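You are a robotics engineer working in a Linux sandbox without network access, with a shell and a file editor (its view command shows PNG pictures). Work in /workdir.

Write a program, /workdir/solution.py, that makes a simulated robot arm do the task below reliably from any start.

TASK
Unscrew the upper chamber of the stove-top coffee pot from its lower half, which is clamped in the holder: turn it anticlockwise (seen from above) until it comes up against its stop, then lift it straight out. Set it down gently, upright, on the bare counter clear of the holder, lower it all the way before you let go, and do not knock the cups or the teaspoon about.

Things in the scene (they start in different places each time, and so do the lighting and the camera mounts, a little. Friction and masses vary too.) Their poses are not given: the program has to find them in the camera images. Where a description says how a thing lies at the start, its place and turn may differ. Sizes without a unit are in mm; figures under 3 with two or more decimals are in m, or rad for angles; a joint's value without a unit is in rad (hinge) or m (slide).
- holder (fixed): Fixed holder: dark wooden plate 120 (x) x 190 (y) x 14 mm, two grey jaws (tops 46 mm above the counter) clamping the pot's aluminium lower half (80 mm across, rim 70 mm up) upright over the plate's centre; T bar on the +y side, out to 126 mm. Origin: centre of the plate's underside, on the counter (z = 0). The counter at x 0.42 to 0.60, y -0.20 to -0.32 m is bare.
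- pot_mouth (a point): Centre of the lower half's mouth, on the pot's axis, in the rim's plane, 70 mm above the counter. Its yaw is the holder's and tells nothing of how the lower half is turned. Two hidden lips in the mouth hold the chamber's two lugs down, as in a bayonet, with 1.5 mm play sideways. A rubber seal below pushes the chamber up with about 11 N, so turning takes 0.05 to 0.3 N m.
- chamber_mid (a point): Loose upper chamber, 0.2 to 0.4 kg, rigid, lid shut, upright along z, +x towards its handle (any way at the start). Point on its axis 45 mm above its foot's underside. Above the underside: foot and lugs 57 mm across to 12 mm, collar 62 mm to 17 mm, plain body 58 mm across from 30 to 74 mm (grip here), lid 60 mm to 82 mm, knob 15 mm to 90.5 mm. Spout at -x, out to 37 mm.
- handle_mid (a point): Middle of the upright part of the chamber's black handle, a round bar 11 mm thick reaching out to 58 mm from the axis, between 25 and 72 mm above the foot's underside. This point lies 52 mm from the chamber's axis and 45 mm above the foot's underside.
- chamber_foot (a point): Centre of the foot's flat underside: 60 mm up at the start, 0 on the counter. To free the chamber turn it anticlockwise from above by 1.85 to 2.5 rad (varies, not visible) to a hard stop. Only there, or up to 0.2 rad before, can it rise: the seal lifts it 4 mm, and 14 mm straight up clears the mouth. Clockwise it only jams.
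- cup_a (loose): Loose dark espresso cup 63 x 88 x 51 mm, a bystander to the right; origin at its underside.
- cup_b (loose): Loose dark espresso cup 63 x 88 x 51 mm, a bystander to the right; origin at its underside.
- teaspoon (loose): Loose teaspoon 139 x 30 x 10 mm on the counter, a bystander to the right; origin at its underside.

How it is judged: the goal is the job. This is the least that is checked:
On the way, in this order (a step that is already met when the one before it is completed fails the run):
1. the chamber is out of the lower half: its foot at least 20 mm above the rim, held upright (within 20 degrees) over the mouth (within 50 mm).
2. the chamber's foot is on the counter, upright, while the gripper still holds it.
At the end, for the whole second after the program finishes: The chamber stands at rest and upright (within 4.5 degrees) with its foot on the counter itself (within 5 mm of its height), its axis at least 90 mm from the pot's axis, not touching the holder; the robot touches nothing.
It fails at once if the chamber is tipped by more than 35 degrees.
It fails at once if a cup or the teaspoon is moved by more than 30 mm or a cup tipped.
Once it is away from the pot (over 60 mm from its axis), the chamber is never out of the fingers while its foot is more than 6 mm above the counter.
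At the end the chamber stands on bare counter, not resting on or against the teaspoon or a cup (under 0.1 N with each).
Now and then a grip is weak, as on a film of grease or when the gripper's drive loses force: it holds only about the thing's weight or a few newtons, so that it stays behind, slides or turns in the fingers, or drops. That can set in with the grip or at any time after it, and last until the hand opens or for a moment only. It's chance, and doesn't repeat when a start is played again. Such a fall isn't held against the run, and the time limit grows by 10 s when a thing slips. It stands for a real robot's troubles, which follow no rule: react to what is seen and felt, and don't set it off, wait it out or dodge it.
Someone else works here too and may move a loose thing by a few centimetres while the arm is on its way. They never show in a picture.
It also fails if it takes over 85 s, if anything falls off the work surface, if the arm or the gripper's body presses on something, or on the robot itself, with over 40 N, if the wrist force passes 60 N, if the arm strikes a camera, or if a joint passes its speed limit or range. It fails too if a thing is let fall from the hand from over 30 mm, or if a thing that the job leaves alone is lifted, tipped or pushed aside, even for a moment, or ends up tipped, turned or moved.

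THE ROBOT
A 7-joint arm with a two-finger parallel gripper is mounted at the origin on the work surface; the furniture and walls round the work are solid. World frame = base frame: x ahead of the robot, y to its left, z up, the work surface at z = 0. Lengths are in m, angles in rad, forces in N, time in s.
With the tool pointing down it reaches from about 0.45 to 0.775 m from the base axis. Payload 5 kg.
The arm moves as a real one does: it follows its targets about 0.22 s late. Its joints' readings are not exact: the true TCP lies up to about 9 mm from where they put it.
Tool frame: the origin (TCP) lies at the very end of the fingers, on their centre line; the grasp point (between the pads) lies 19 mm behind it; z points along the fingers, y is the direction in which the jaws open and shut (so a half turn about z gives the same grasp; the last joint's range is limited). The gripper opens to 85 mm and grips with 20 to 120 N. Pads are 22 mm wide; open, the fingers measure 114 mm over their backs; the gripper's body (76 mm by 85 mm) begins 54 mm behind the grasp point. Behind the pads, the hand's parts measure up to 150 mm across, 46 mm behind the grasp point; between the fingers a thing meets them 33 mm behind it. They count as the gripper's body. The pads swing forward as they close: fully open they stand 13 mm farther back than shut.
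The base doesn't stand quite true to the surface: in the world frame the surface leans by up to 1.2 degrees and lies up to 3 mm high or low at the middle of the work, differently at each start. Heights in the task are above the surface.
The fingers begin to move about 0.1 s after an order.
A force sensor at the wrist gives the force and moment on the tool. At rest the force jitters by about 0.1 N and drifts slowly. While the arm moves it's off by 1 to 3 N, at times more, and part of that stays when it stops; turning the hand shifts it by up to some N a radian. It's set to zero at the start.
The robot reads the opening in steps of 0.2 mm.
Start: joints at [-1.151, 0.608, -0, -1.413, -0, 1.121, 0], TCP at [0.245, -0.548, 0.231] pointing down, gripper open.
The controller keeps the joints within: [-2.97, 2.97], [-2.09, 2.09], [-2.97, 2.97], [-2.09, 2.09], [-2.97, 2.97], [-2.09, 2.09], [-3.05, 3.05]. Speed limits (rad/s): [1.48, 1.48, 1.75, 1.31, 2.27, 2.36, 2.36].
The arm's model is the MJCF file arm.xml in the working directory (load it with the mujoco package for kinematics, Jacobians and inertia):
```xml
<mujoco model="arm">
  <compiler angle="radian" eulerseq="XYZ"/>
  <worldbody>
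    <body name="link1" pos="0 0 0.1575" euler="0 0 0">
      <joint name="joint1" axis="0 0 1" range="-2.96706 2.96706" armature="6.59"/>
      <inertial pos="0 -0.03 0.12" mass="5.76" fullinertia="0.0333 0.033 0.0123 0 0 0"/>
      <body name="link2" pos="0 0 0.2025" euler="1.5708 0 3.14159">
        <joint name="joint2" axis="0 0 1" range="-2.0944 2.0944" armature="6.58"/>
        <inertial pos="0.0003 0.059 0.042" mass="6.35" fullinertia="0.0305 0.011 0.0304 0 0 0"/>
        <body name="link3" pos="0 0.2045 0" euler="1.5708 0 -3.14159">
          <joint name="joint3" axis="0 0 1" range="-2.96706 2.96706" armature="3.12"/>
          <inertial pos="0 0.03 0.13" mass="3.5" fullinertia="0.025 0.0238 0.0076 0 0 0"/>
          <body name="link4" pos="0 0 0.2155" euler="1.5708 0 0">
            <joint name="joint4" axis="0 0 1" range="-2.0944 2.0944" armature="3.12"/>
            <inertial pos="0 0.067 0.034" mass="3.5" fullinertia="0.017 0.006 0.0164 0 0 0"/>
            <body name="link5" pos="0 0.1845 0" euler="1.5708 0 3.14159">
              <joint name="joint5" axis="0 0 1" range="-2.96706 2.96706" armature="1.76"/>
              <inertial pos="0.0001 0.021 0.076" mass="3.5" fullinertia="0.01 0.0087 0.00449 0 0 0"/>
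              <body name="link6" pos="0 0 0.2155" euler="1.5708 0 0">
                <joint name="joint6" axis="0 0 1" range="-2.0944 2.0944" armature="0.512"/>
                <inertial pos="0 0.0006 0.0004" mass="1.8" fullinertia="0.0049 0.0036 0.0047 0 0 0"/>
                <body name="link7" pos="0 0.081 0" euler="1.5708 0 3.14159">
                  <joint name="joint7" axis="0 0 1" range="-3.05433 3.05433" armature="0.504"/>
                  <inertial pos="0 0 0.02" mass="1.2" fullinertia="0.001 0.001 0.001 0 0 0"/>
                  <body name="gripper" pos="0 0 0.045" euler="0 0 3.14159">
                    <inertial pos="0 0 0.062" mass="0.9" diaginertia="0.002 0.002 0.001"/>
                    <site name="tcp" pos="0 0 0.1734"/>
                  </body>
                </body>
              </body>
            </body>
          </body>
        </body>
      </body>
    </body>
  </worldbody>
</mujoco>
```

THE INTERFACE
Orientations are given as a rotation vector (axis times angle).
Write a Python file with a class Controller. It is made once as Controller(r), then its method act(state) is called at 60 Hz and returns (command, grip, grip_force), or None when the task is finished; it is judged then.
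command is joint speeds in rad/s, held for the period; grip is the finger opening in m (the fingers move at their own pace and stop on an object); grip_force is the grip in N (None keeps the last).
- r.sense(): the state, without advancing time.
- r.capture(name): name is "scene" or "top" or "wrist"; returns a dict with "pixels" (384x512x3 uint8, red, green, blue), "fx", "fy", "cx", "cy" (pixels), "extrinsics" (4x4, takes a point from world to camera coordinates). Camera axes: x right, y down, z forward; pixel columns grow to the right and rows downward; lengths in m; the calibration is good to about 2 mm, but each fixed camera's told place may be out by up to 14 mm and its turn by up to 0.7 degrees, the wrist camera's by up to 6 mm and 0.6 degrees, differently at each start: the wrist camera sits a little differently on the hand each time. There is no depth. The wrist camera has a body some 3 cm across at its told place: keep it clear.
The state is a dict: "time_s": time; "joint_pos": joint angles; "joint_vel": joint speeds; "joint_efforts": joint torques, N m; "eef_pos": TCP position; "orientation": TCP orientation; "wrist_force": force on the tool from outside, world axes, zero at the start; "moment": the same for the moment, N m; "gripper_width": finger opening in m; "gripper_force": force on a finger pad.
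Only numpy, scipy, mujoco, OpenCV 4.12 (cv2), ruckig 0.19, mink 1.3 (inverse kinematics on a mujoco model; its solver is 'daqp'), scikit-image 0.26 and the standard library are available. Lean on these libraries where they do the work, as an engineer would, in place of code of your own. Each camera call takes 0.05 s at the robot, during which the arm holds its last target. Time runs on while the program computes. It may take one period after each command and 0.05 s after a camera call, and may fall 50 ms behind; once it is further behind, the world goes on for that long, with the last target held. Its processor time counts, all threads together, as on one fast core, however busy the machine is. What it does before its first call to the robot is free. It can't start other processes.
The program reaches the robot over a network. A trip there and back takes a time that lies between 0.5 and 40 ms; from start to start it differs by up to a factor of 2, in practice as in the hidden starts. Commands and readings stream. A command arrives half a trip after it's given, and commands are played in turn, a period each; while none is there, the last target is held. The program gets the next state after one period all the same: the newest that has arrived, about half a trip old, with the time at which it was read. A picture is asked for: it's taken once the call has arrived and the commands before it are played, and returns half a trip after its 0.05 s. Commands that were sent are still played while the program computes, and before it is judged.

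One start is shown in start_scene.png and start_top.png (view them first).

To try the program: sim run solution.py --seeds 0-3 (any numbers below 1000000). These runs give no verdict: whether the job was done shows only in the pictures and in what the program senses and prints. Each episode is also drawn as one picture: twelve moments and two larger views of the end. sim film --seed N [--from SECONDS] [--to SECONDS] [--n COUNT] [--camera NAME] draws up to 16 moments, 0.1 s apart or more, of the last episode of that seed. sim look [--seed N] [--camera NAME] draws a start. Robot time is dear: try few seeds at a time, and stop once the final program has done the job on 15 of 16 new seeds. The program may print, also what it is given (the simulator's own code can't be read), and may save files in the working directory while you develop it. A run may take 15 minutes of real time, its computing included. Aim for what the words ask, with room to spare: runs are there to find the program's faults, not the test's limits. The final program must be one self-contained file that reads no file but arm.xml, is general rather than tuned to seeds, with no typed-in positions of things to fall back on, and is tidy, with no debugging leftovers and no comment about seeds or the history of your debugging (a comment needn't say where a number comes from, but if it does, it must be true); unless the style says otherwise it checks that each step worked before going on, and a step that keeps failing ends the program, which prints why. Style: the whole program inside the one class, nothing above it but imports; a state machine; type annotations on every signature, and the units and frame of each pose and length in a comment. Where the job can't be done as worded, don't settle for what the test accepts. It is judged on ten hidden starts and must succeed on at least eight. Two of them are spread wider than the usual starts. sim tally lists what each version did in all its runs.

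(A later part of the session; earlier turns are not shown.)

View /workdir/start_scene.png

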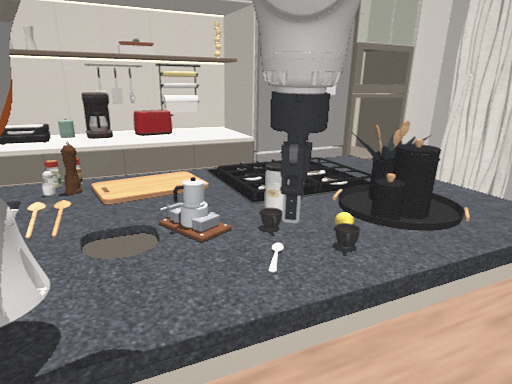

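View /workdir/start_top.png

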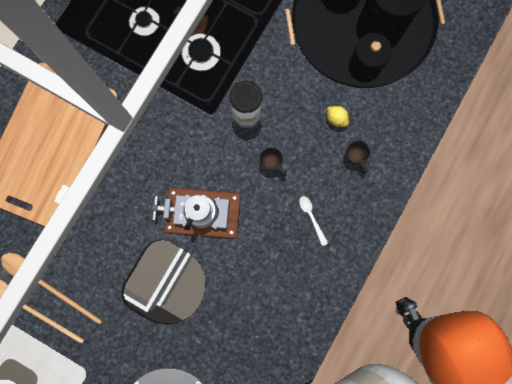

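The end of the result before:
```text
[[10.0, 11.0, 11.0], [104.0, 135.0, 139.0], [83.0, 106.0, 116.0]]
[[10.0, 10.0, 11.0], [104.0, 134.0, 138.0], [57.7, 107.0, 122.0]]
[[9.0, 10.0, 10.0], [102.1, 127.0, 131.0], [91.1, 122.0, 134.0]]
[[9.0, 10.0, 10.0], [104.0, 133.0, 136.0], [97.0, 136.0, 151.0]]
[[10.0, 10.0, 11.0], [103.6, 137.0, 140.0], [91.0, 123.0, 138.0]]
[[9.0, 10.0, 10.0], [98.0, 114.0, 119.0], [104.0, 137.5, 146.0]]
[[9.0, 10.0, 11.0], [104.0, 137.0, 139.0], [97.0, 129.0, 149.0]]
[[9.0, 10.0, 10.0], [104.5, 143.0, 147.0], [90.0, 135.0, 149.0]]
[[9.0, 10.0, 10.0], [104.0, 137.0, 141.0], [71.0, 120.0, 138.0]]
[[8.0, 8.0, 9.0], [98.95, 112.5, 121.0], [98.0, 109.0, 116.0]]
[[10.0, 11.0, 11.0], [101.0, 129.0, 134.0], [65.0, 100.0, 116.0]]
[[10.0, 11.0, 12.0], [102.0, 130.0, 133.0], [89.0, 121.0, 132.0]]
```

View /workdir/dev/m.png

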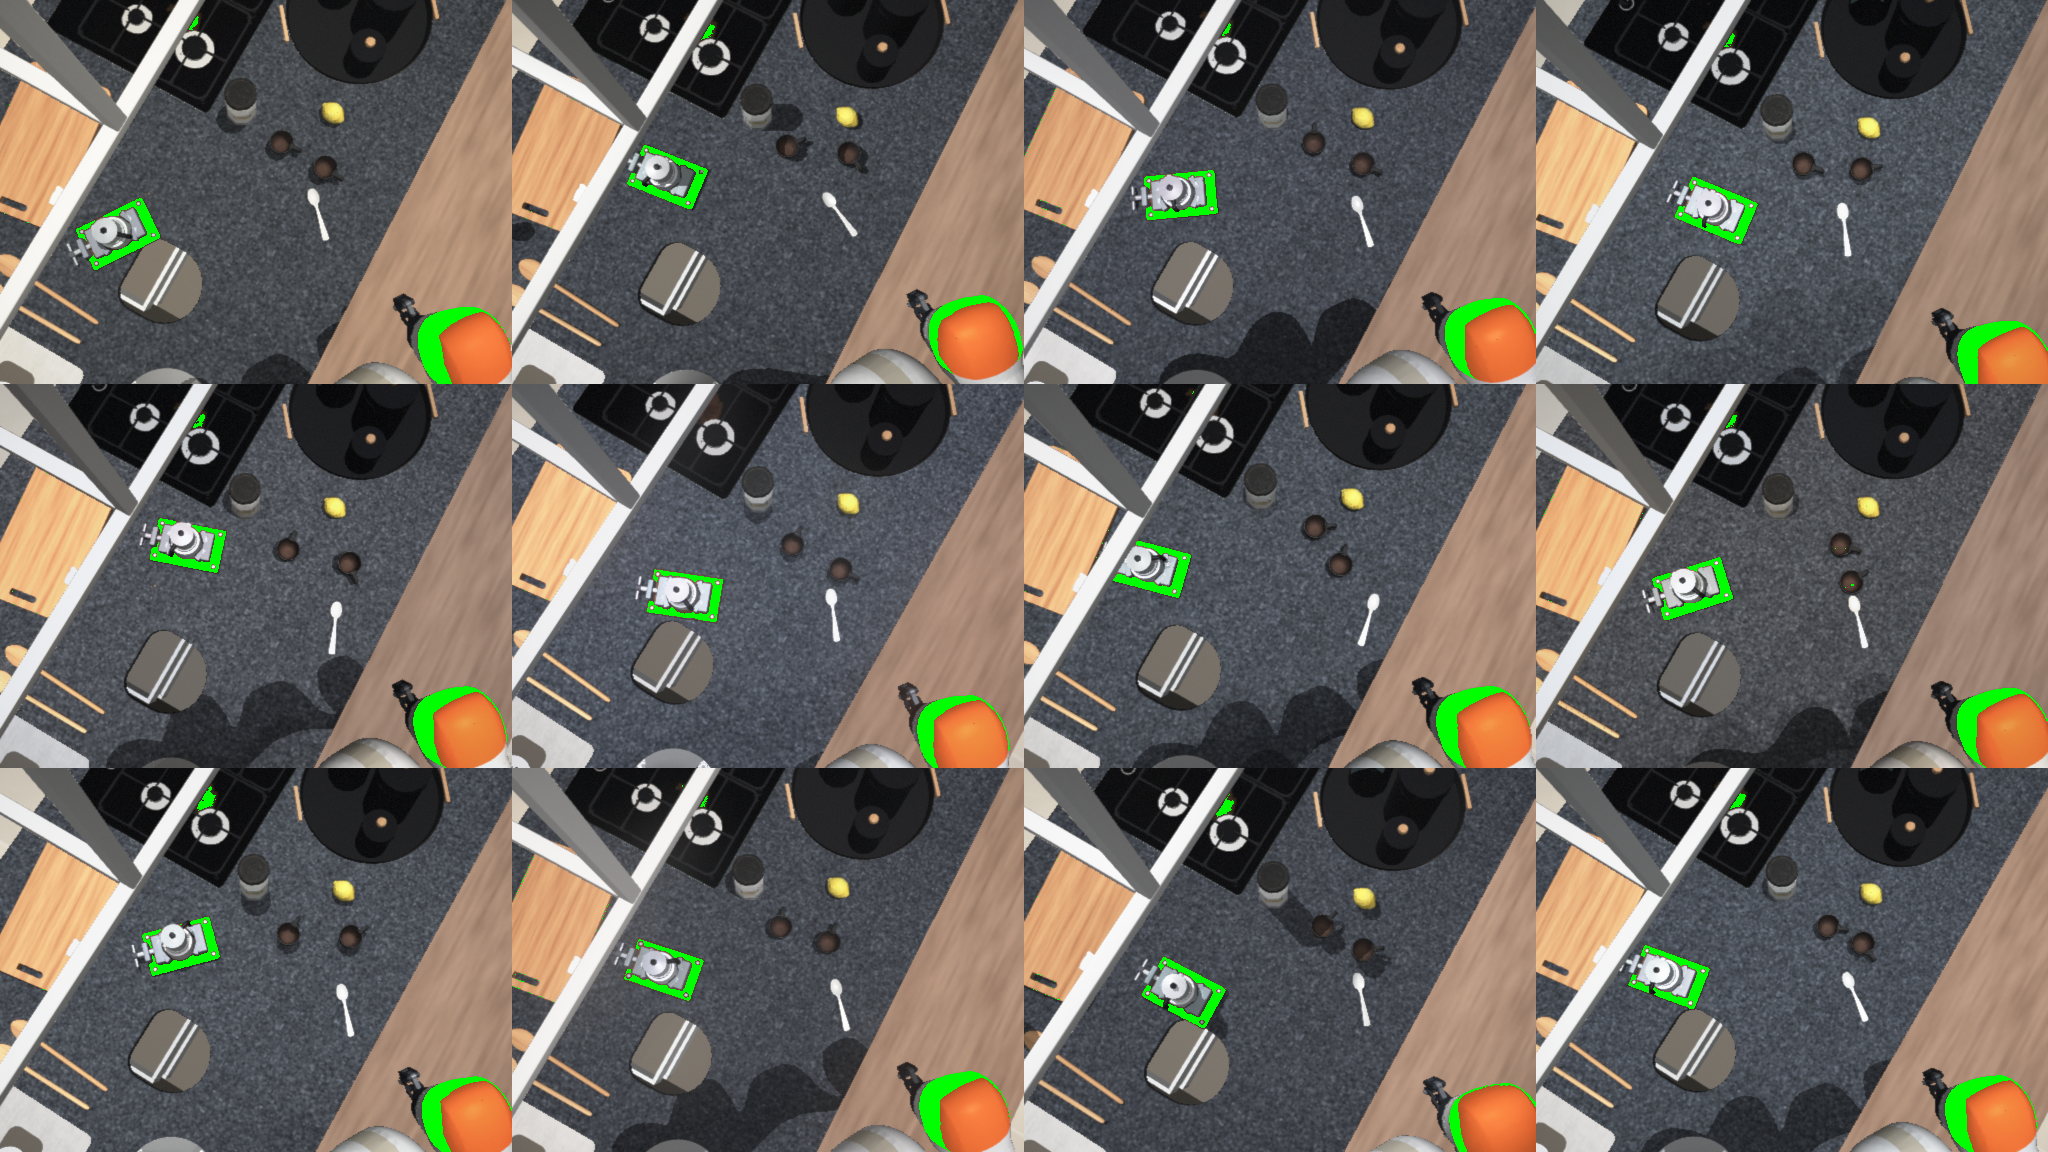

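```bash
cd /workdir; cat > dev/survey.py <<'E'
import numpy as np, pickle, cv2, mujoco, mink, time
from ruckig import Ruckig, InputParameter, OutputParameter, Result
from scipy.spatial.transform import Rotation as Rot
class Controller:
    DT=1/60
    def __init__(s,r):
        s.r=r
        s.model=mujoco.MjModel.from_xml_path('arm.xml')
        s.cfg=mink.Configuration(s.model)
        s.task=mink.FrameTask('tcp','site',1.0,1.0)
        s.post=mink.PostureTask(s.model,cost=np.array([0,0,.05,0,0,0,0]))
        s.post.set_target(np.zeros(7))
        s.g=None; s.grip=0.085; s.log=[]; s.pics=[]
    def act(s,st):
        s.st=st
        if s.g is None:
            s.q=np.array(st['joint_pos']); s.cfg.update(s.q)
            R=Rot.from_rotvec(st['orientation']).as_matrix()
            s.pose=np.r_[st['eef_pos'],np.arctan2(R[1,0],R[0,0])]
            s.g=s.main()
        try: next(s.g)
        except StopIteration:
            pickle.dump((s.pics,s.log),open(f'dev/survey_{int(time.time())}_{s.tag}.pkl','wb')); return None
        R=Rot.from_euler('z',s.pose[3]).as_matrix()@np.diag([1,-1,-1])
        s.task.set_target(mink.SE3.from_rotation_and_translation(mink.SO3.from_matrix(R),s.pose[:3]))
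        v=mink.solve_ik(s.cfg,[s.task,s.post],s.DT,'daqp',damping=1e-6)
        s.cfg.integrate_inplace(v,s.DT)
        s.log.append((dict(st),s.pose.copy(),s.cfg.q.copy()))
        return v,s.grip,40
    def move(s,goal,v=0.25,w=1.4):
        o=Ruckig(4,s.DT); i=InputParameter(4); out=OutputParameter(4)
        i.current_position=list(s.pose); i.target_position=list(goal)
        i.max_velocity=[v]*3+[w]; i.max_acceleration=[.6]*3+[3]; i.max_jerk=[3]*3+[15]
        while True:
            res=o.update(i,out); s.pose=np.array(out.new_position); out.pass_to_input(i); yield
            if res!=Result.Working: break
    def wait(s,t):
        for _ in range(int(t*60)): yield
    def cap(s,n):
        c=s.r.capture(n); s.pics.append((n,c,dict(s.st))); return c
    def main(s):
        c=s.cap('top'); s.cap('scene'); s.cap('wrist')
        h=cv2.cvtColor(cv2.GaussianBlur(c['pixels'],(3,3),0),cv2.COLOR_RGB2HSV)
        m=(((h[...,0]<14)|(h[...,0]>175))&(h[...,1]>95)&(h[...,2]>45)&(h[...,2]<175))
        m[:110]=0; m[:,260:]=0; m[:,:60]=0
        m=cv2.morphologyEx(m.astype(np.uint8),cv2.MORPH_OPEN,np.ones((2,2)))
        (u,v),_,_=cv2.minAreaRect(cv2.findNonZero(m))
        T=np.linalg.inv(c['extrinsics']); d=T[:3,:3]@[(u-c['cx'])/c['fx'],(v-c['cy'])/c['fy'],1]
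        p=T[:3,3]+d*(0.014-T[2,3])/d[2]; print(p); s.tag=f'{p[0]*1000:.0f}'
        b=np.arctan2(p[1],p[0])
        for z,y in [(0.25,0),(0.185,0),(0.185,-1.4),(0.185,-2.8),(0.185,1.4),(0.185,2.8)]:
            yield from s.move([p[0],p[1],z,b+y]); yield from s.wait(.7); s.cap('wrist')
        s.cap('scene'); s.cap('top')
        yield from s.move([0.51,-0.26,.2,0]); yield from s.wait(.7); s.cap('wrist')
E
sim run dev/survey.py --seeds 1-3; ls dev
cat > dev/show.py <<'E'
import pickle,sys,cv2,numpy as np
def mosaic(ims,n=4,path='/workdir/dev/m.png'):
    ims=list(ims)
    while len(ims)%n: ims.append(np.zeros_like(ims[0]))
    cv2.imwrite(path,np.vstack([np.hstack(ims[i:i+n]) for i in range(0,len(ims),n)])[...,::-1])
if __name__=='__main__':
    ims=[]
    for f in sys.argv[1:]:
        pics=pickle.load(open(f,'rb'))[0]
        ims+=[p[1]['pixels'] for p in pics[3:] if p[0]!='top']
    mosaic(ims)
E
python dev/show.py dev/survey_*.pkl
```

View /workdir/dev/m.png

```text
seed 1: ran (22.88 s)
  peaks (forces smoothed over 0.04 s; joint_speed as a share of its limit): {'wrist_N': 1.15, 'joint_speed': 0.59}
  printed:
    [0.44586572 0.13692624 0.014     ]
seed 2: ran (22.37 s)
  peaks (forces smoothed over 0.04 s; joint_speed as a share of its limit): {'wrist_N': 1.41, 'joint_speed': 0.59}
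  printed:
    [0.62790341 0.04677685 0.014     ]
seed 3: ran (22.29 s)
  peaks (forces smoothed over 0.04 s; joint_speed as a share of its limit): {'wrist_N': 1.33, 'joint_speed': 0.59}
  printed:
    [0.56242793 0.03218255 0.014     ]
seed 1 drawn, picture: /workdir/pics/film_4_1.png
seed 2 drawn, picture: /workdir/pics/film_4_2.png
seed 3 drawn, picture: /workdir/pics/film_4_3.png
3 run
m.png
plate.py
probe.py
survey.py
survey_1799214358_562.pkl
survey_1799214359_628.pkl
survey_1799214360_446.pkl
```

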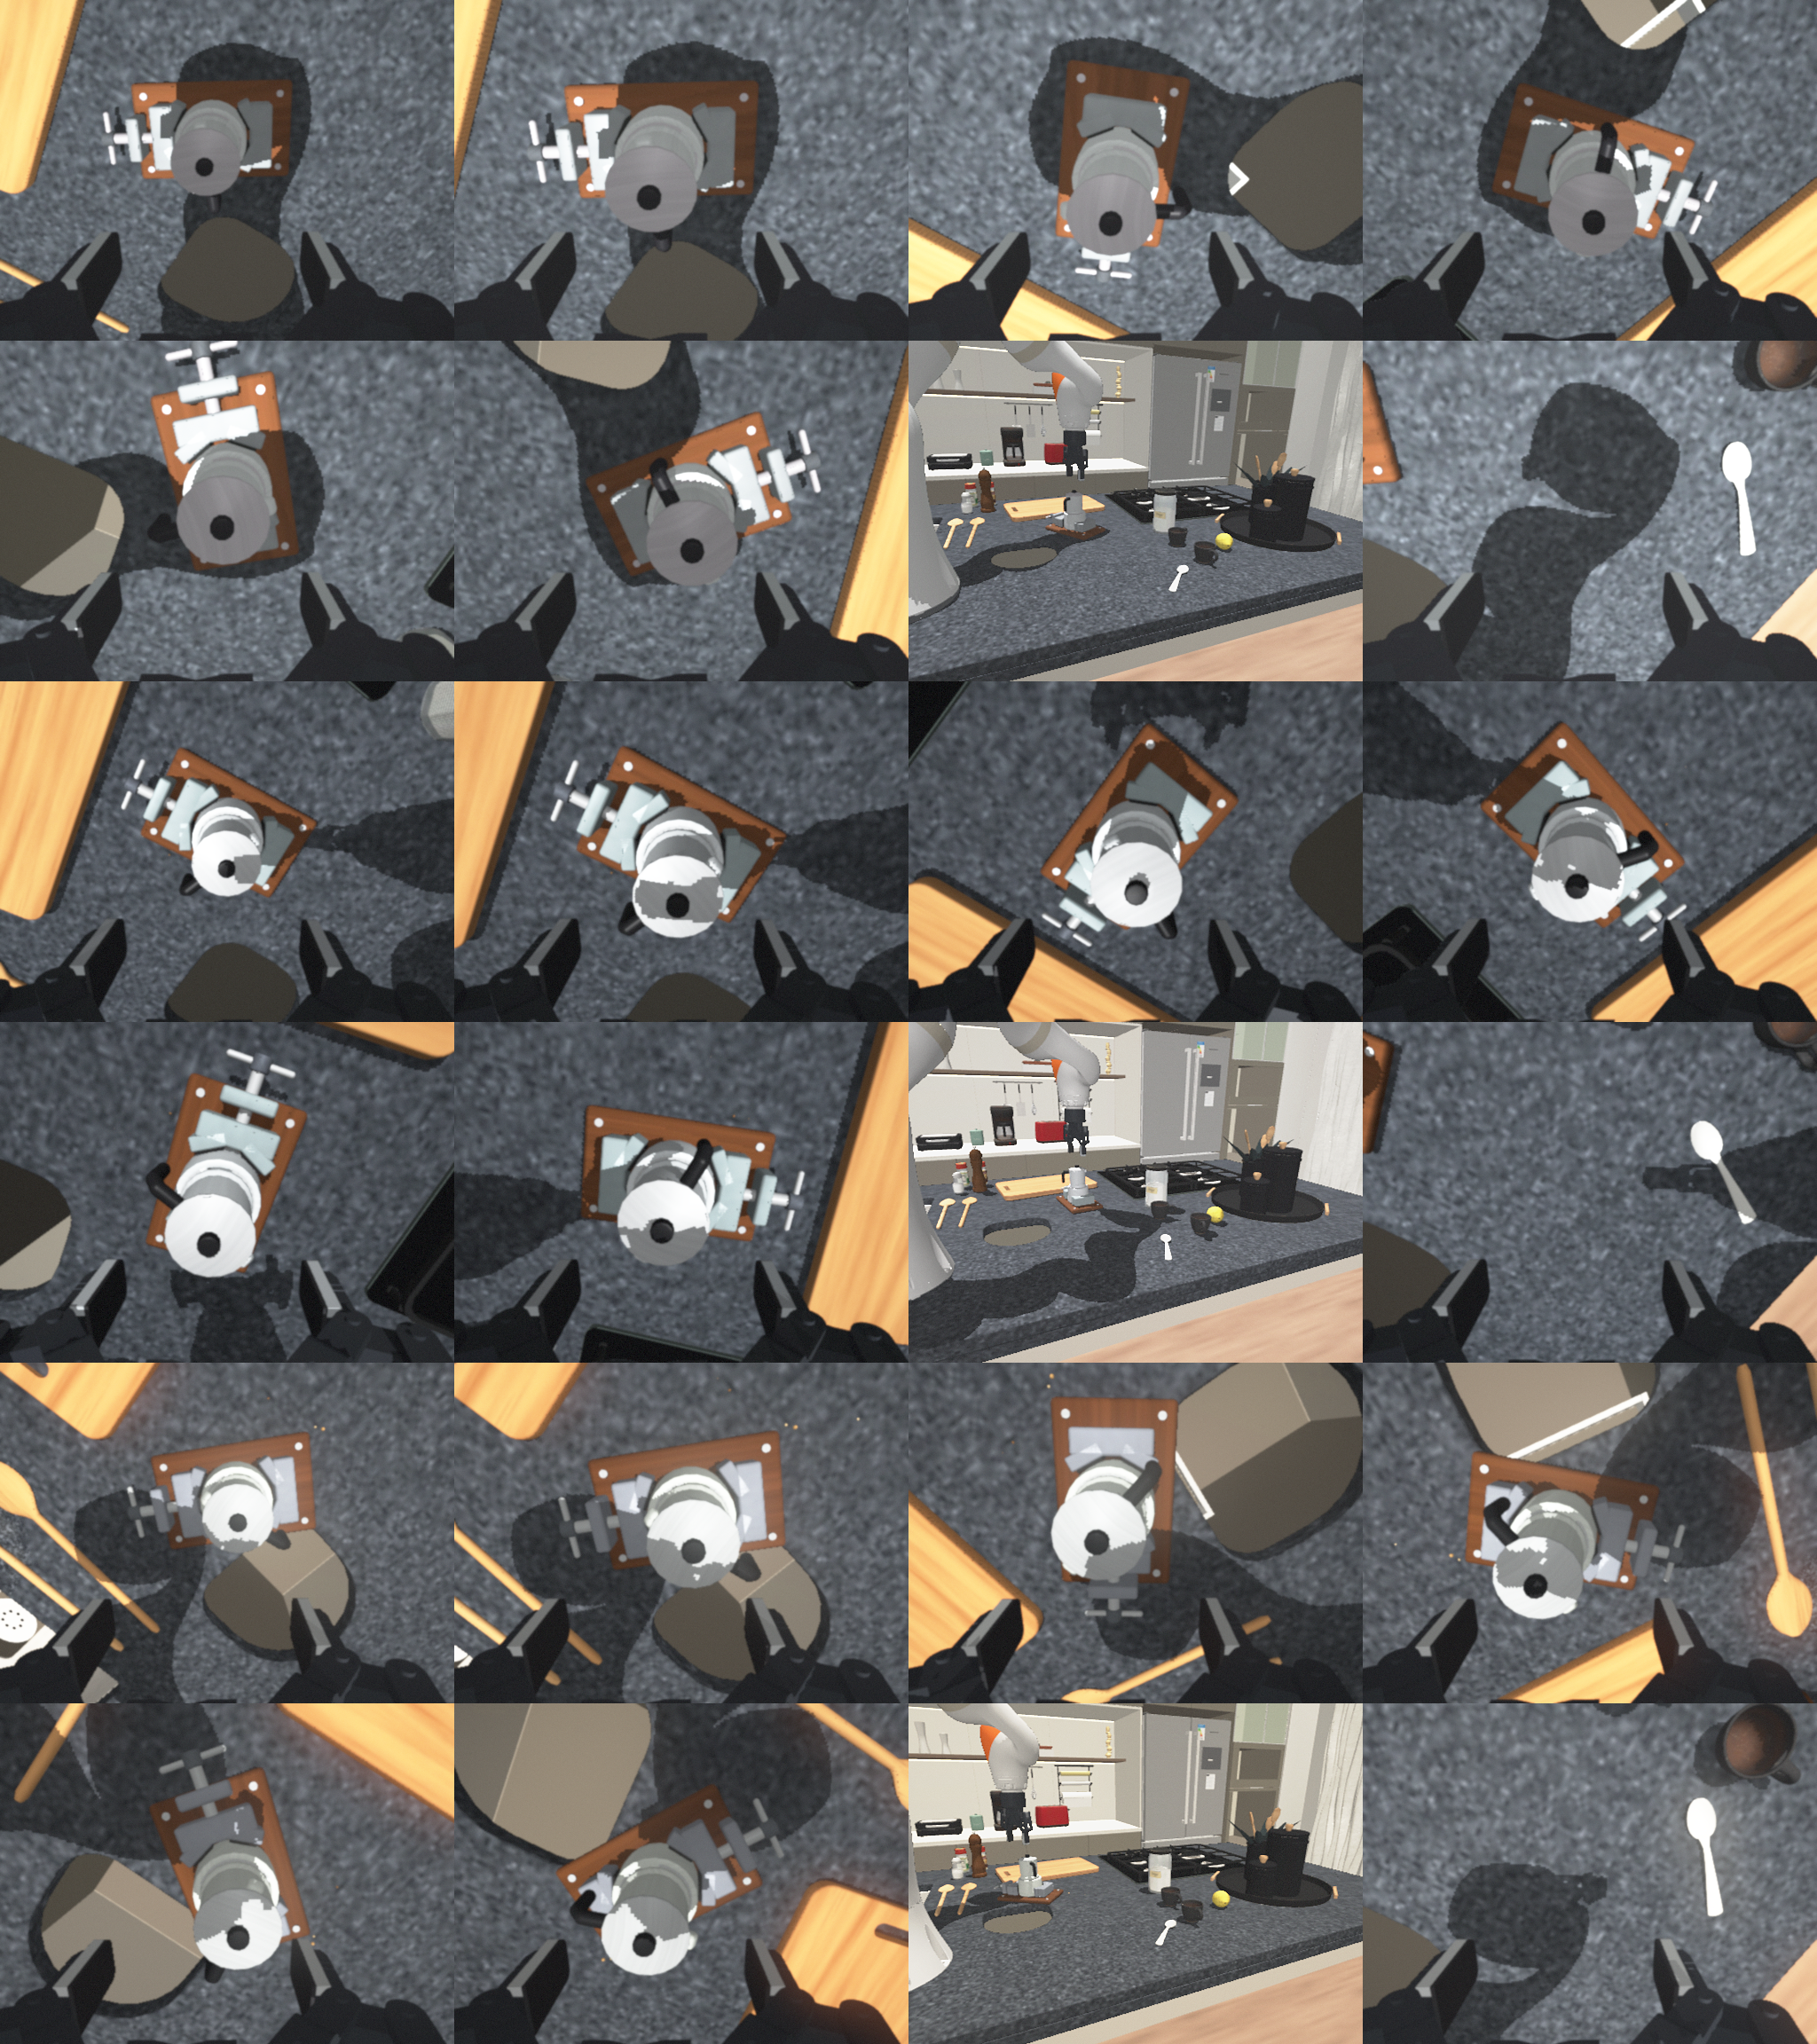

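```bash
cd /workdir; cat > dev/a.py <<'E'
import pickle,glob,cv2,numpy as np
from show import mosaic
from scipy.spatial.transform import Rotation as Rot
np.set_printoptions(precision=4,suppress=True,linewidth=160)
ims=[]
for f in sorted(glob.glob('survey_*.pkl')):
    pics,log=pickle.load(open(f,'rb'))
    for n,c,st in pics:
        if n=='wrist':
            T=np.eye(4);T[:3,:3]=Rot.from_rotvec(st['orientation']).as_matrix();T[:3,3]=st['eef_pos']
            M=np.linalg.inv(c['extrinsics']@T)
            print(round(st['time_s'],2),M[:3,3],Rot.from_matrix(M[:3,:3]).as_rotvec(),c['fx'],c['cx'],c['cy'],st['wrist_force'],st['moment'])
        if n=='top': print(np.linalg.inv(c['extrinsics'])[:3,3])
    for k in (4,5,6,8): ims.append(cv2.resize(pics[k][1]['pixels'][110:310,160:360],None,fx=2.5,fy=2.5,interpolation=cv2.INTER_CUBIC))
    t=np.array([l[0]['time_s'] for l in log]);q=np.array([l[0]['joint_pos'] for l in log]);qc=np.array([l[2] for l in log])
    print('dt',np.unique(np.round(np.diff(t),3),return_counts=True))
    print((q-qc)[-45::5])
mosaic(ims)
E
cd dev; python a.py
```

View /workdir/dev/m.png

```text
[ 0.3561 -0.2333  1.4036]
0.0 [ 0.0796  0.01   -0.1408] [-0.2448 -0.2458  1.5562] 345.3598614104743 260.99110221836924 194.76903935398747 [0. 0. 0.] [-0.002  -0.0028 -0.0042]
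3.83 [ 0.0796  0.01   -0.1408] [-0.2449 -0.2459  1.5562] 345.3598614104743 260.99110221836924 194.76903935398747 [-0.2571 -0.027  -0.2292] [ 0.0045 -0.013  -0.0007]
5.5 [ 0.0796  0.01   -0.1408] [-0.2448 -0.2459  1.5562] 345.3598614104743 260.99110221836924 194.76903935398747 [-0.2282  0.0163 -0.3603] [ 0.005  -0.0091 -0.    ]
7.95 [ 0.0796  0.01   -0.1408] [-0.2448 -0.2459  1.5562] 345.3598614104743 260.99110221836924 194.76903935398747 [-0.1588 -0.1464 -0.2302] [ 0.0061 -0.0108  0.0014]
10.4 [ 0.0796  0.01   -0.1408] [-0.2448 -0.2459  1.5562] 345.3598614104743 260.99110221836924 194.76903935398747 [-0.1009 -0.3094 -0.1519] [ 0.009  -0.0199  0.0083]
14.85 [ 0.0796  0.01   -0.1408] [-0.2448 -0.2458  1.5562] 345.3598614104743 260.99110221836924 194.76903935398747 [-0.5063 -0.1669 -0.1899] [ 0.0043 -0.0123 -0.001 ]
17.3 [ 0.0796  0.01   -0.1408] [-0.2448 -0.2459  1.5562] 345.3598614104743 260.99110221836924 194.76903935398747 [-0.0975 -0.2333 -0.0794] [ 0.0063 -0.0194  0.0024]
[ 0.3561 -0.2333  1.4036]
20.92 [ 0.0796  0.01   -0.1408] [-0.2448 -0.2458  1.5562] 345.3598614104743 260.99110221836924 194.76903935398747 [-0.1384  0.1326 -0.1019] [ 0.0003 -0.0035 -0.0021]
dt (array([0.017, 0.083, 0.2  , 0.217]), array([1204,    5,    1,    1]))
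[[ 0.0209 -0.0015 -0.0001 -0.0063 -0.     -0.0048 -0.0472]
 [ 0.0112 -0.0003 -0.0001 -0.0029 -0.     -0.0026 -0.0245]
 [ 0.0055 -0.     -0.0001 -0.0013 -0.0001 -0.0013 -0.012 ]
 [ 0.0026  0.     -0.0001 -0.0006 -0.     -0.0006 -0.0058]
 [ 0.0012  0.     -0.     -0.0003 -0.     -0.0003 -0.0027]
 [ 0.0006  0.     -0.     -0.0001 -0.     -0.0001 -0.0013]
 [ 0.0003 -0.      0.     -0.0001 -0.     -0.0001 -0.0006]
 [ 0.0001 -0.     -0.     -0.     -0.     -0.     -0.0003]
 [ 0.      0.      0.     -0.     -0.     -0.     -0.0001]]
[ 0.3648 -0.2449  1.4154]
0.0 [ 0.0796  0.01   -0.1408] [-0.2448 -0.2459  1.5562] 345.3598614104743 260.99110221836924 194.76903935398747 [0. 0. 0.] [ 0.0008  0.0039 -0.0021]
3.89 [ 0.0796  0.0099 -0.1408] [-0.2448 -0.2459  1.5561] 345.3598614104743 260.99110221836924 194.76903935398747 [-0.0038  0.116   0.1511] [ 0.0089 -0.0114  0.0057]
5.56 [ 0.0795  0.0099 -0.1408] [-0.2448 -0.2459  1.5562] 345.3598614104743 260.99110221836924 194.76903935398747 [-0.1602  0.1591  0.2274] [ 0.0046 -0.0158 -0.0037]
8.01 [ 0.0796  0.0099 -0.1408] [-0.2448 -0.2459  1.5562] 345.3598614104743 260.99110221836924 194.76903935398747 [-0.047  -0.0746  0.0646] [ 0.0081 -0.0183  0.002 ]
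10.46 [ 0.0796  0.01   -0.1408] [-0.2448 -0.2459  1.5562] 345.3598614104743 260.99110221836924 194.76903935398747 [-0.1844 -0.2664 -0.0312] [ 0.0163 -0.0175  0.0092]
14.91 [ 0.0796  0.0099 -0.1408] [-0.2448 -0.2458  1.5561] 345.3598614104743 260.99110221836924 194.76903935398747 [-0.2458  0.1944  0.1345] [-0.0012 -0.0204  0.0096]
17.36 [ 0.0796  0.01   -0.1408] [-0.2449 -0.2459  1.5561] 345.3598614104743 260.99110221836924 194.76903935398747 [-0.4396 -0.0694  0.1287] [ 0.0149 -0.026  -0.0008]
[ 0.3648 -0.2449  1.4154]
20.99 [ 0.0796  0.01   -0.1408] [-0.2448 -0.2459  1.5562] 345.3598614104743 260.99110221836924 194.76903935398747 [-0.0905  0.0654 -0.0776] [-0.0004 -0.0154  0.0016]
dt (array([0.017, 0.083, 0.208, 0.217]), array([1208,    5,    1,    1]))
[[ 0.0227  0.0039 -0.0001  0.003  -0.     -0.001  -0.0432]
 [ 0.0121  0.0025 -0.0002  0.0019 -0.     -0.0006 -0.0223]
 [ 0.0059  0.0013 -0.0001  0.001   0.     -0.0003 -0.011 ]
 [ 0.0028  0.0006 -0.0001  0.0005  0.     -0.0002 -0.0052]
 [ 0.0013  0.0003 -0.      0.0003 -0.     -0.0001 -0.0025]
 [ 0.0006  0.0001 -0.      0.0001 -0.     -0.0001 -0.0011]
 [ 0.0003  0.0001 -0.      0.0001  0.     -0.     -0.0005]
 [ 0.0001  0.     -0.      0.      0.     -0.     -0.0003]
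 [ 0.      0.     -0.      0.      0.     -0.     -0.0001]]
[ 0.3993 -0.2124  1.3821]
0.0 [ 0.0796  0.01   -0.1408] [-0.2448 -0.2458  1.5562] 345.3598614104743 260.99110221836924 194.76903935398747 [0. 0. 0.] [ 0.003  -0.0069  0.002 ]
4.26 [ 0.0796  0.01   -0.1408] [-0.2448 -0.2459  1.5562] 345.3598614104743 260.99110221836924 194.76903935398747 [ 0.1257  0.6142 -0.0515] [ 0.0203 -0.0121  0.0158]
5.92 [ 0.0796  0.0099 -0.1408] [-0.2448 -0.2459  1.5562] 345.3598614104743 260.99110221836924 194.76903935398747 [ 0.0272  0.6454 -0.0119] [ 0.0157 -0.0248  0.0098]
8.38 [ 0.0796  0.01   -0.1408] [-0.2448 -0.2459  1.5562] 345.3598614104743 260.99110221836924 194.76903935398747 [0.0417 0.0853 0.1701] [ 0.0071 -0.0133  0.002 ]
10.82 [ 0.0796  0.01   -0.1408] [-0.2448 -0.2459  1.5562] 345.3598614104743 260.99110221836924 194.76903935398747 [-0.5629  0.1704  0.0123] [ 0.0146 -0.0148 -0.0032]
15.28 [ 0.0796  0.01   -0.1408] [-0.2448 -0.2458  1.5562] 345.3598614104743 260.99110221836924 194.76903935398747 [-0.5423  0.9555  0.0388] [ 0.0169 -0.0166  0.0146]
17.73 [ 0.0796  0.01   -0.1408] [-0.2448 -0.2459  1.5562] 345.3598614104743 260.99110221836924 194.76903935398747 [-0.6855  0.5052  0.0634] [ 0.0149 -0.0071  0.0019]
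[ 0.3993 -0.2124  1.3821]
21.51 [ 0.0796  0.01   -0.1408] [-0.2448 -0.2459  1.5562] 345.3598614104743 260.99110221836924 194.76903935398747 [ 0.2312  0.5381 -0.0329] [ 0.0105 -0.0164  0.0086]
dt (array([0.017, 0.083, 0.208, 0.217]), array([1239,    5,    1,    1]))
[[ 0.0173 -0.0175 -0.0001 -0.0328 -0.     -0.0154 -0.0535]
 [ 0.0089 -0.0096 -0.0001 -0.0184 -0.     -0.0089 -0.0284]
 [ 0.0043 -0.0048 -0.0001 -0.0093 -0.     -0.0046 -0.0141]
 [ 0.0021 -0.0023 -0.0001 -0.0045 -0.     -0.0023 -0.0068]
 [ 0.0009 -0.0011 -0.     -0.0021 -0.     -0.0011 -0.0032]
 [ 0.0004 -0.0005 -0.     -0.001  -0.     -0.0005 -0.0015]
 [ 0.0002 -0.0002 -0.     -0.0004 -0.     -0.0002 -0.0007]
 [ 0.0001 -0.0001  0.     -0.0002 -0.     -0.0001 -0.0003]
 [ 0.     -0.0001 -0.     -0.0001 -0.     -0.     -0.0002]]
```

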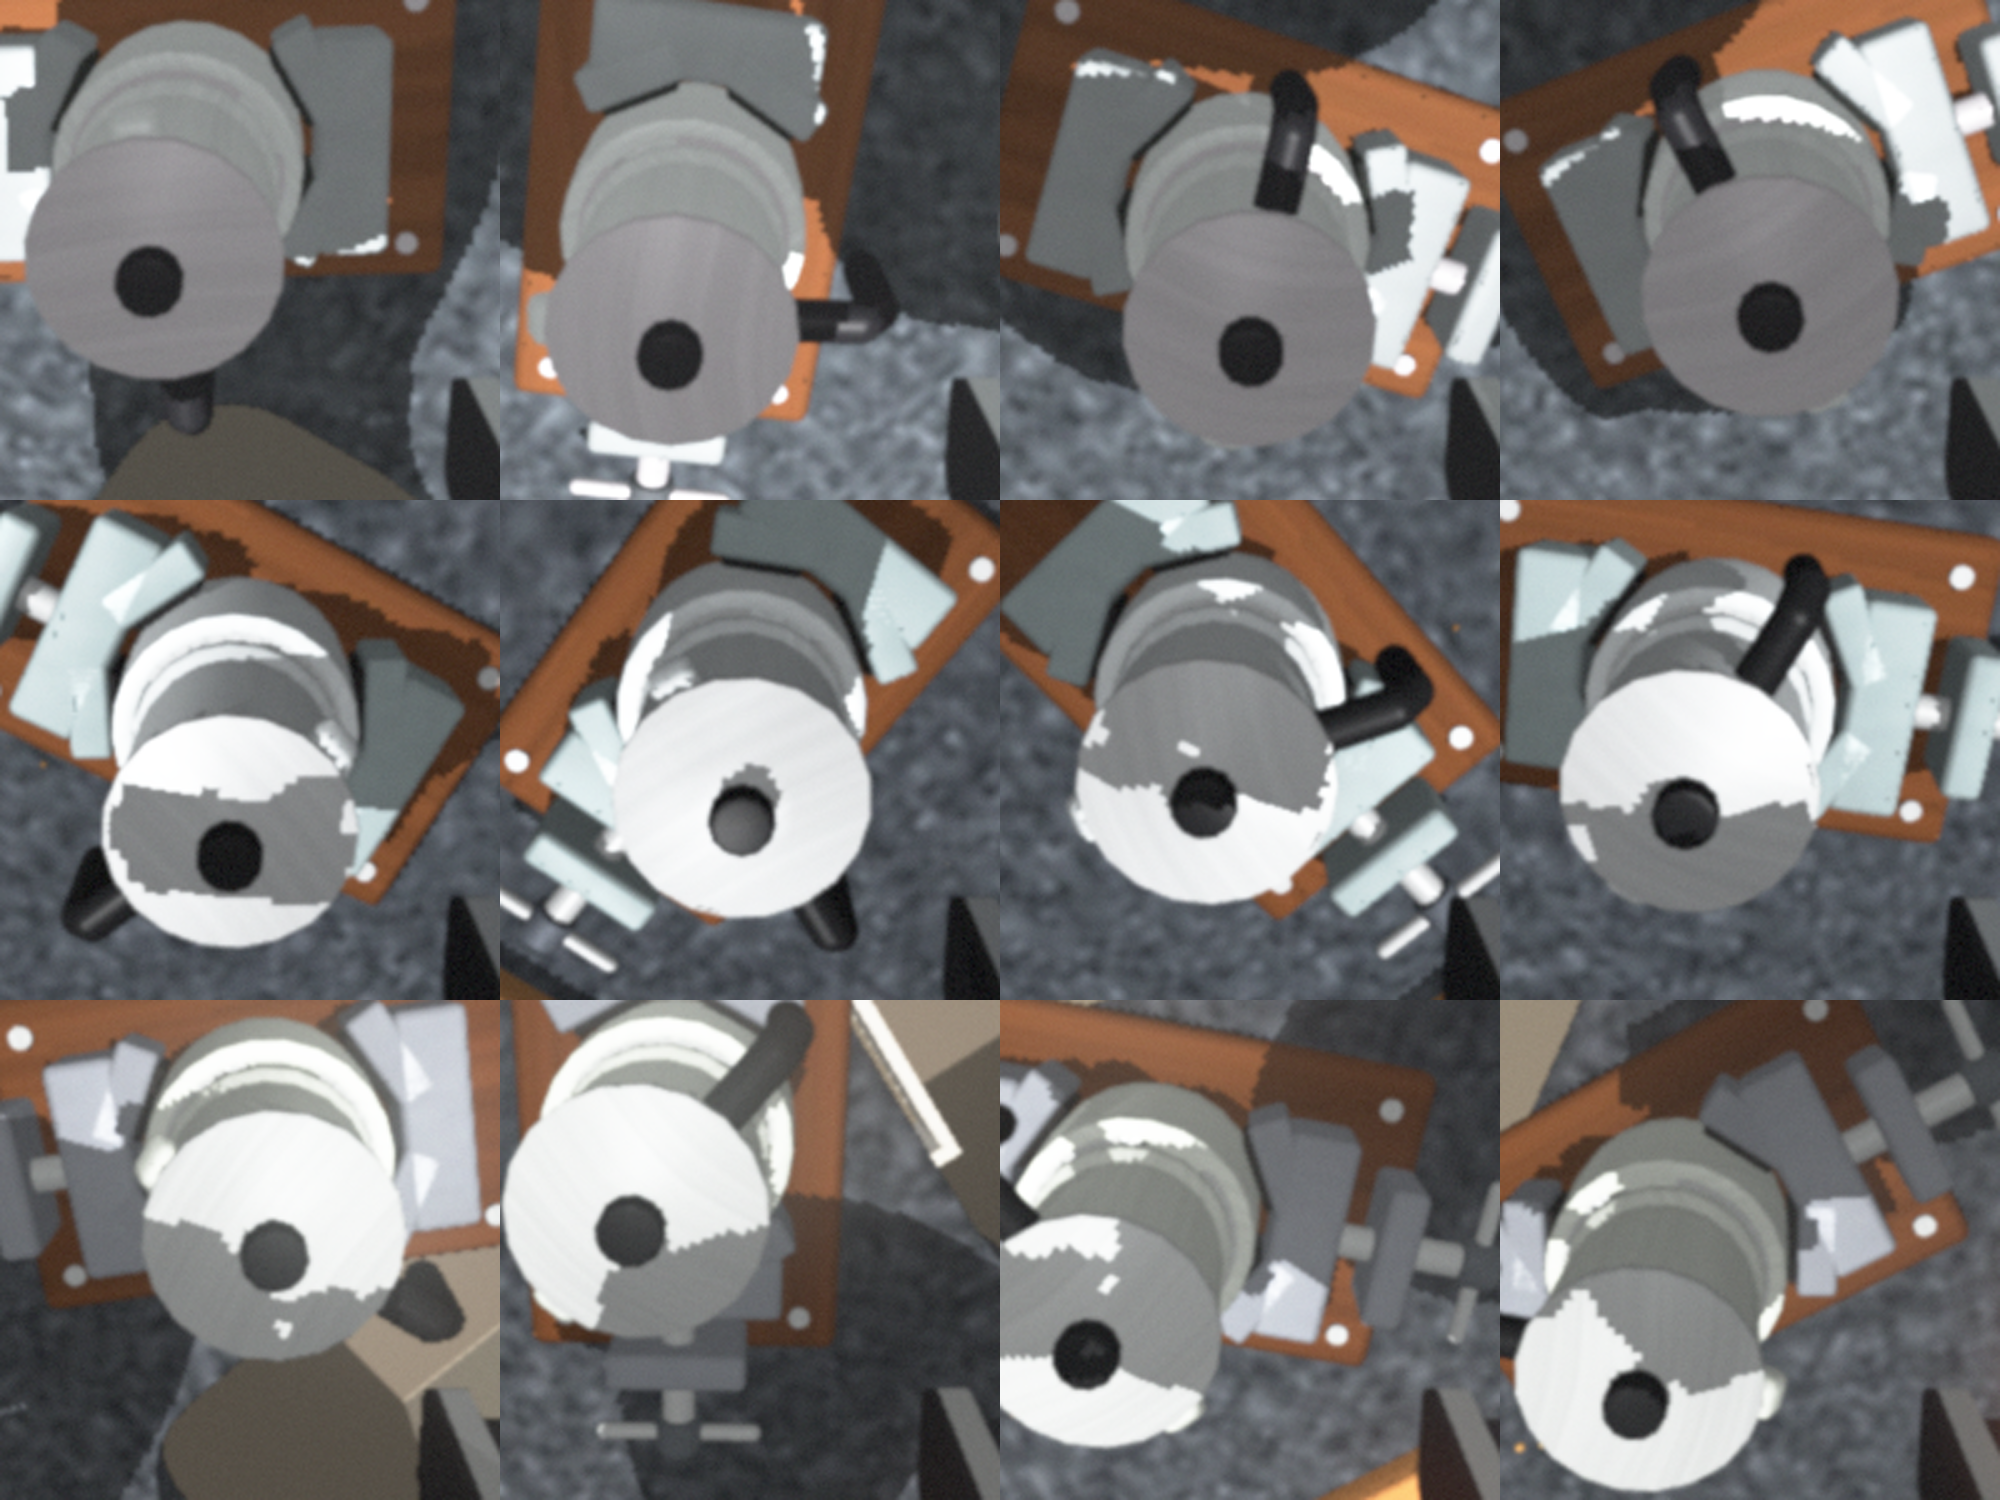

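```bash
cd /workdir; cat > solution.py <<'E'
from collections.abc import Generator
from typing import Any

import cv2
import mink
import mujoco
import numpy as np
from ruckig import InputParameter, OutputParameter, Result, Ruckig
from scipy.optimize import least_squares
from scipy.spatial.transform import Rotation


class Controller:
    DT = 1 / 60
    KNOB_Z = 0.087
    FOOT_IN_POT = 0.060
    PLATE_Z = 0.014
    PLATE_SIZE = (0.120, 0.190)

    def __init__(self, r: Any) -> None:
        self.robot = r
        self.mount = np.zeros(6)

    @staticmethod
    def _corrected(picture: dict, mount: np.ndarray) -> np.ndarray:
        fix = np.eye(4)
        fix[:3, :3] = Rotation.from_rotvec(mount[3:]).as_matrix()
        fix[:3, 3] = mount[:3]
        return fix @ picture["extrinsics"]

    @staticmethod
    def _project(picture: dict, view: np.ndarray, points: np.ndarray) -> np.ndarray:
        local = points @ view[:3, :3].T + view[:3, 3]
        return local[..., :2] / local[..., 2:] * [picture["fx"], picture["fy"]] + [picture["cx"], picture["cy"]]

    def _sample(self, picture: dict, view: np.ndarray, points: np.ndarray) -> np.ndarray:
        pixels = self._project(picture, view, points).astype(np.float32)
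        return cv2.remap(picture["pixels"], pixels, None, cv2.INTER_LINEAR)

    @staticmethod
    def _grid(centre: np.ndarray, half: float, step: float) -> np.ndarray:
        ticks = np.arange(-round(half / step), round(half / step) + 1) * step
        x, y = np.meshgrid(ticks, ticks)
        return np.stack([x, y, np.zeros_like(x)], axis=-1) + centre

    @staticmethod
    def _spokes(count: int) -> np.ndarray:
        angles = np.arange(count) * 2 * np.pi / count
        return np.stack([np.cos(angles), np.sin(angles), np.zeros(count)], axis=-1)

    def _shade(self, picture: dict, view: np.ndarray, points: np.ndarray) -> np.ndarray:
        return np.log(cv2.cvtColor(self._sample(picture, view, points), cv2.COLOR_RGB2GRAY).astype(np.float32) + 10)

    def _find_knob(self, picture: dict, guess: np.ndarray, reach: float):
        view = self._corrected(picture, self.mount)
        step, margin = 0.001, 18
        grid = self._grid(guess, reach + margin * step, step)
        shade = cv2.blur(self._shade(picture, view, grid), (2, 2))
        size = len(grid) - 2 * margin
        contrasts = []
        for spoke in self._spokes(12):
            rings = []
            for radius in (5, 11, margin):
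                col, row = margin + np.rint(radius * spoke[:2]).astype(int)
                rings.append(shade[row:row + size, col:col + size])
            contrasts.append(np.minimum(rings[1], rings[2]) - rings[0])
        score = np.min(contrasts, axis=0)
        _, best, _, (col, row) = cv2.minMaxLoc(score)
        centre = grid[row + margin, col + margin]
        radii = np.arange(0.003, 0.013, 0.00025)
        for _ in range(2):
            points = centre + self._spokes(36)[:, None] * radii[:, None]
            profile = cv2.cvtColor(self._sample(picture, view, points), cv2.COLOR_RGB2GRAY).astype(np.float32)
            rise = cv2.GaussianBlur(np.gradient(np.log(profile + 60), axis=1), (7, 1), 0)
            weight = np.maximum(rise - 0.7 * rise.max(axis=1, keepdims=True), 0) + 1e-9
            edge = (points * weight[..., None]).sum(axis=1) / weight.sum(axis=1, keepdims=True)
            (x, y), axes, _ = cv2.fitEllipse(((edge - centre)[:, :2] * 1000).astype(np.float32))
            centre = centre + [x / 1000, y / 1000, 0]
        return self._project(picture, view, centre), centre, best, axes, np.sort(score[np.linalg.norm(grid[margin:-margin,margin:-margin]-centre,axis=-1)>0.01])[-1]

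    def _residuals(self, unknowns: np.ndarray, sightings: list, height: float) -> np.ndarray:
        knob, mount = unknowns[:3], unknowns[3:]
        errors = [(self._project(picture, self._corrected(picture, mount), knob) - pixel) / 0.4 for picture, pixel in sightings]
        return np.concatenate(errors + [mount[:3] / 0.003, mount[3:] / 0.006, [(knob[2] - height) / 0.005]])

    def _find_handle(self, pictures: list, knob: np.ndarray):
        spokes = self._spokes(180)
        across = np.cross([0, 0, 1], spokes)
        bar = np.array([(0.034, 0.068), (0.039, 0.068), (0.044, 0.068), (0.049, 0.067), (0.052, 0.062), (0.052, 0.053), (0.052, 0.044)])
        line = knob + spokes[:, None] * bar[:, :1] + np.outer(bar[:, 1] - self.KNOB_Z, [0, 0, 1])
        score = np.zeros(len(spokes))
        for picture in pictures:
            view = self._corrected(picture, self.mount)
            shades = [self._shade(picture, view, line + across[:, None] * side) for side in (-0.009, -0.003, 0, 0.003, 0.009)]
            inside = np.mean(shades[1:4], axis=0)
            score += (np.minimum(shades[0], shades[4]) - 2 * inside).mean(axis=1)
        score = (score - np.median(score)) / len(pictures)
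        return score
E
cat > dev/b.py <<'E'
import pickle,glob,cv2,numpy as np,sys,time
sys.path.insert(0,'..')
from solution import *
from show import mosaic
np.set_printoptions(precision=4,suppress=True,linewidth=160)
ims=[]
for f in sorted(glob.glob('survey_*.pkl')):
    pics,log=pickle.load(open(f,'rb'))
    C=Controller(None); S=[]
    for n,c,st in pics[3:9]:
        t=time.process_time()
        px,p,b,ax,sec=C._find_knob(c,np.r_[st['eef_pos'][:2],0.147],0.06); print(px,p,b,np.array(ax),sec,time.process_time()-t); S.append((c,px))
    t=time.process_time()
    r=least_squares(C._residuals,np.r_[p,np.zeros(6)],args=(S,0.147),x_scale=0.001); print(r.x,time.process_time()-t); print(r.fun[:12]*.4); print('sd',np.sqrt(np.diag(np.linalg.inv(r.jac.T@r.jac))))
    C.mount=r.x[3:]
    for c,_ in S:
        s=C._find_handle([c],r.x[:3]); k=s.argmax(); print(k*2,s.max(),np.roll(s,-k)[12:-12].max())
    s=C._find_handle([c for c,_ in S],r.x[:3]); k=s.argmax(); print('all',k*2,s.max(),np.roll(s,-k)[12:-12].max())
E
cd dev; python b.py
```

```text
[229.9477 187.9345] [0.5677 0.0455 0.147 ] 1.0801000595092773 [14.4467 15.7382] 0.046697617 0.0062348230000000004
[219.1924 222.411 ] [0.5672 0.0459 0.147 ] 1.0905342102050781 [14.7948 16.9927] 0.040985107 0.0035800610000000788
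[227.4615 251.8771] [0.5687 0.0467 0.147 ] 1.096111536026001 [14.7797 17.6985] 0.04338932 0.003493287000000178
[259.8648 250.3868] [0.5697 0.0453 0.147 ] 1.0807867050170898 [14.6723 17.5239] 0.18609715 0.0033106290000000094
[249.9548 210.5554] [0.5676 0.0443 0.147 ] 1.0865280628204346 [14.7428 16.524 ] 0.24400806 0.003400339000000141
[267.7488 236.7208] [0.5693 0.0444 0.147 ] 1.0784740447998047 [14.717  17.1467] 0.04067421 0.003350163999999989
[ 0.5683  0.0451  0.1497 -0.0008  0.0001 -0.001   0.0009  0.0022  0.001 ] 0.006749383999999914
[-0.1569  0.0741  0.0496  0.0087  0.0104 -0.1037  0.0072  0.0198  0.0296  0.0123  0.0298  0.0039]
sd [0.0002 0.0002 0.0033 0.0009 0.0017 0.0027 0.0045 0.004  0.0058]
202 0.8495032787322998 0.7922186851501465
192 0.8662421703338623 0.8113114833831787
194 1.239741325378418 0.8797492980957031
192 1.9135284423828125 0.8388795852661133
188 0.8467717170715332 0.39250707626342773
190 1.4152939319610596 0.7117152214050293
all 192 1.1370896100997925 0.3971104621887207
[254.9656 210.9029] [0.6163 0.0406 0.147 ] 1.1592345237731934 [14.3136 15.7687] 0.13085508 0.005277353000000096
[251.4296 252.5424] [0.6151 0.0414 0.147 ] 1.3672006130218506 [14.7394 18.0535] 0.106750965 0.00460290799999985
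[256.2688 238.0827] [0.62  0.049 0.147] 0.7619047164916992 [14.8276 17.3713] 0.24994421 0.004696980000000073
[241.0387 230.8555] [0.6281 0.0453 0.147 ] 1.307687520980835 [14.7467 16.922 ] 0.3332348 0.004498463000000008
[234.902  250.7648] [0.6217 0.0353 0.147 ] 1.3938548564910889 [14.7006 17.6656] 0.14390421 0.004411616000000063
[233.7251 235.3716] [0.6287 0.0408 0.147 ] 0.9391839504241943 [15.015  17.1899] 0.21014929 0.004326461000000004
[ 0.6223  0.0424  0.1531 -0.0004  0.0032 -0.0013 -0.0014  0.0067  0.0022] 0.009702421000000072
[-0.3657  0.0612  0.1782  0.0307  0.0806 -0.1311 -0.0153  0.0818  0.0526 -0.0572 -0.0172 -0.001 ]
sd [0.0001 0.0001 0.0031 0.0008 0.0018 0.0027 0.0047 0.0039 0.0058]
128 1.0430760383605957 0.4132058620452881
130 0.8527281284332275 0.4595801830291748
136 1.2029311656951904 0.44043970108032227
136 1.4680266380310059 0.3599846363067627
130 0.9379265308380127 0.3990135192871094
134 2.067248821258545 0.45592308044433594
all 134 1.1428666512171428 0.2579715649286906
[267.7279 180.1303] [0.4617 0.1263 0.147 ] 0.5034618377685547 [14.6442 15.469 ] 0.45071793 0.004771499999999929
[269.1195 212.3438] [0.4611 0.1266 0.147 ] 0.5899310111999512 [15.0193 16.5747] 0.446352 0.004017215000000185
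[211.9713 202.2859] [0.4689 0.1291 0.147 ] 0.7124738693237305 [14.9691 16.4772] 0.048399925 0.004136971999999961
[194.2447 251.5882] [0.473  0.1216 0.147 ] 1.267709732055664 [14.7342 17.7306] 0.061356068 0.004128738999999992
[267.974  264.0628] [0.4623 0.1183 0.147 ] 0.8972177505493164 [14.5942 18.1611] 0.37774134 0.004216302999999977
[213.6696 271.6949] [0.4707 0.118  0.147 ] 1.222588300704956 [14.7413 18.3067] 0.16583562 0.004203505999999857
[ 0.466   0.1235  0.1508 -0.0046  0.002  -0.0008 -0.0009  0.0009  0.0017] 0.009821563999999894
[-0.2932  0.042   0.2305  0.0864 -0.1861 -0.1694  0.1757  0.0279  0.0064  0.1156  0.0485 -0.1088]
sd [0.0004 0.0003 0.0033 0.0008 0.0018 0.0028 0.0044 0.004  0.0058]
256 0.9472296237945557 0.8788444995880127
140 0.9950172901153564 0.9721872806549072
254 0.8240530490875244 0.5502867698669434
252 1.5681333541870117 0.3472917079925537
254 1.096609354019165 0.7782673835754395
252 1.377145767211914 0.5251560211181641
all 254 1.081969420115153 0.38113244374593097
```

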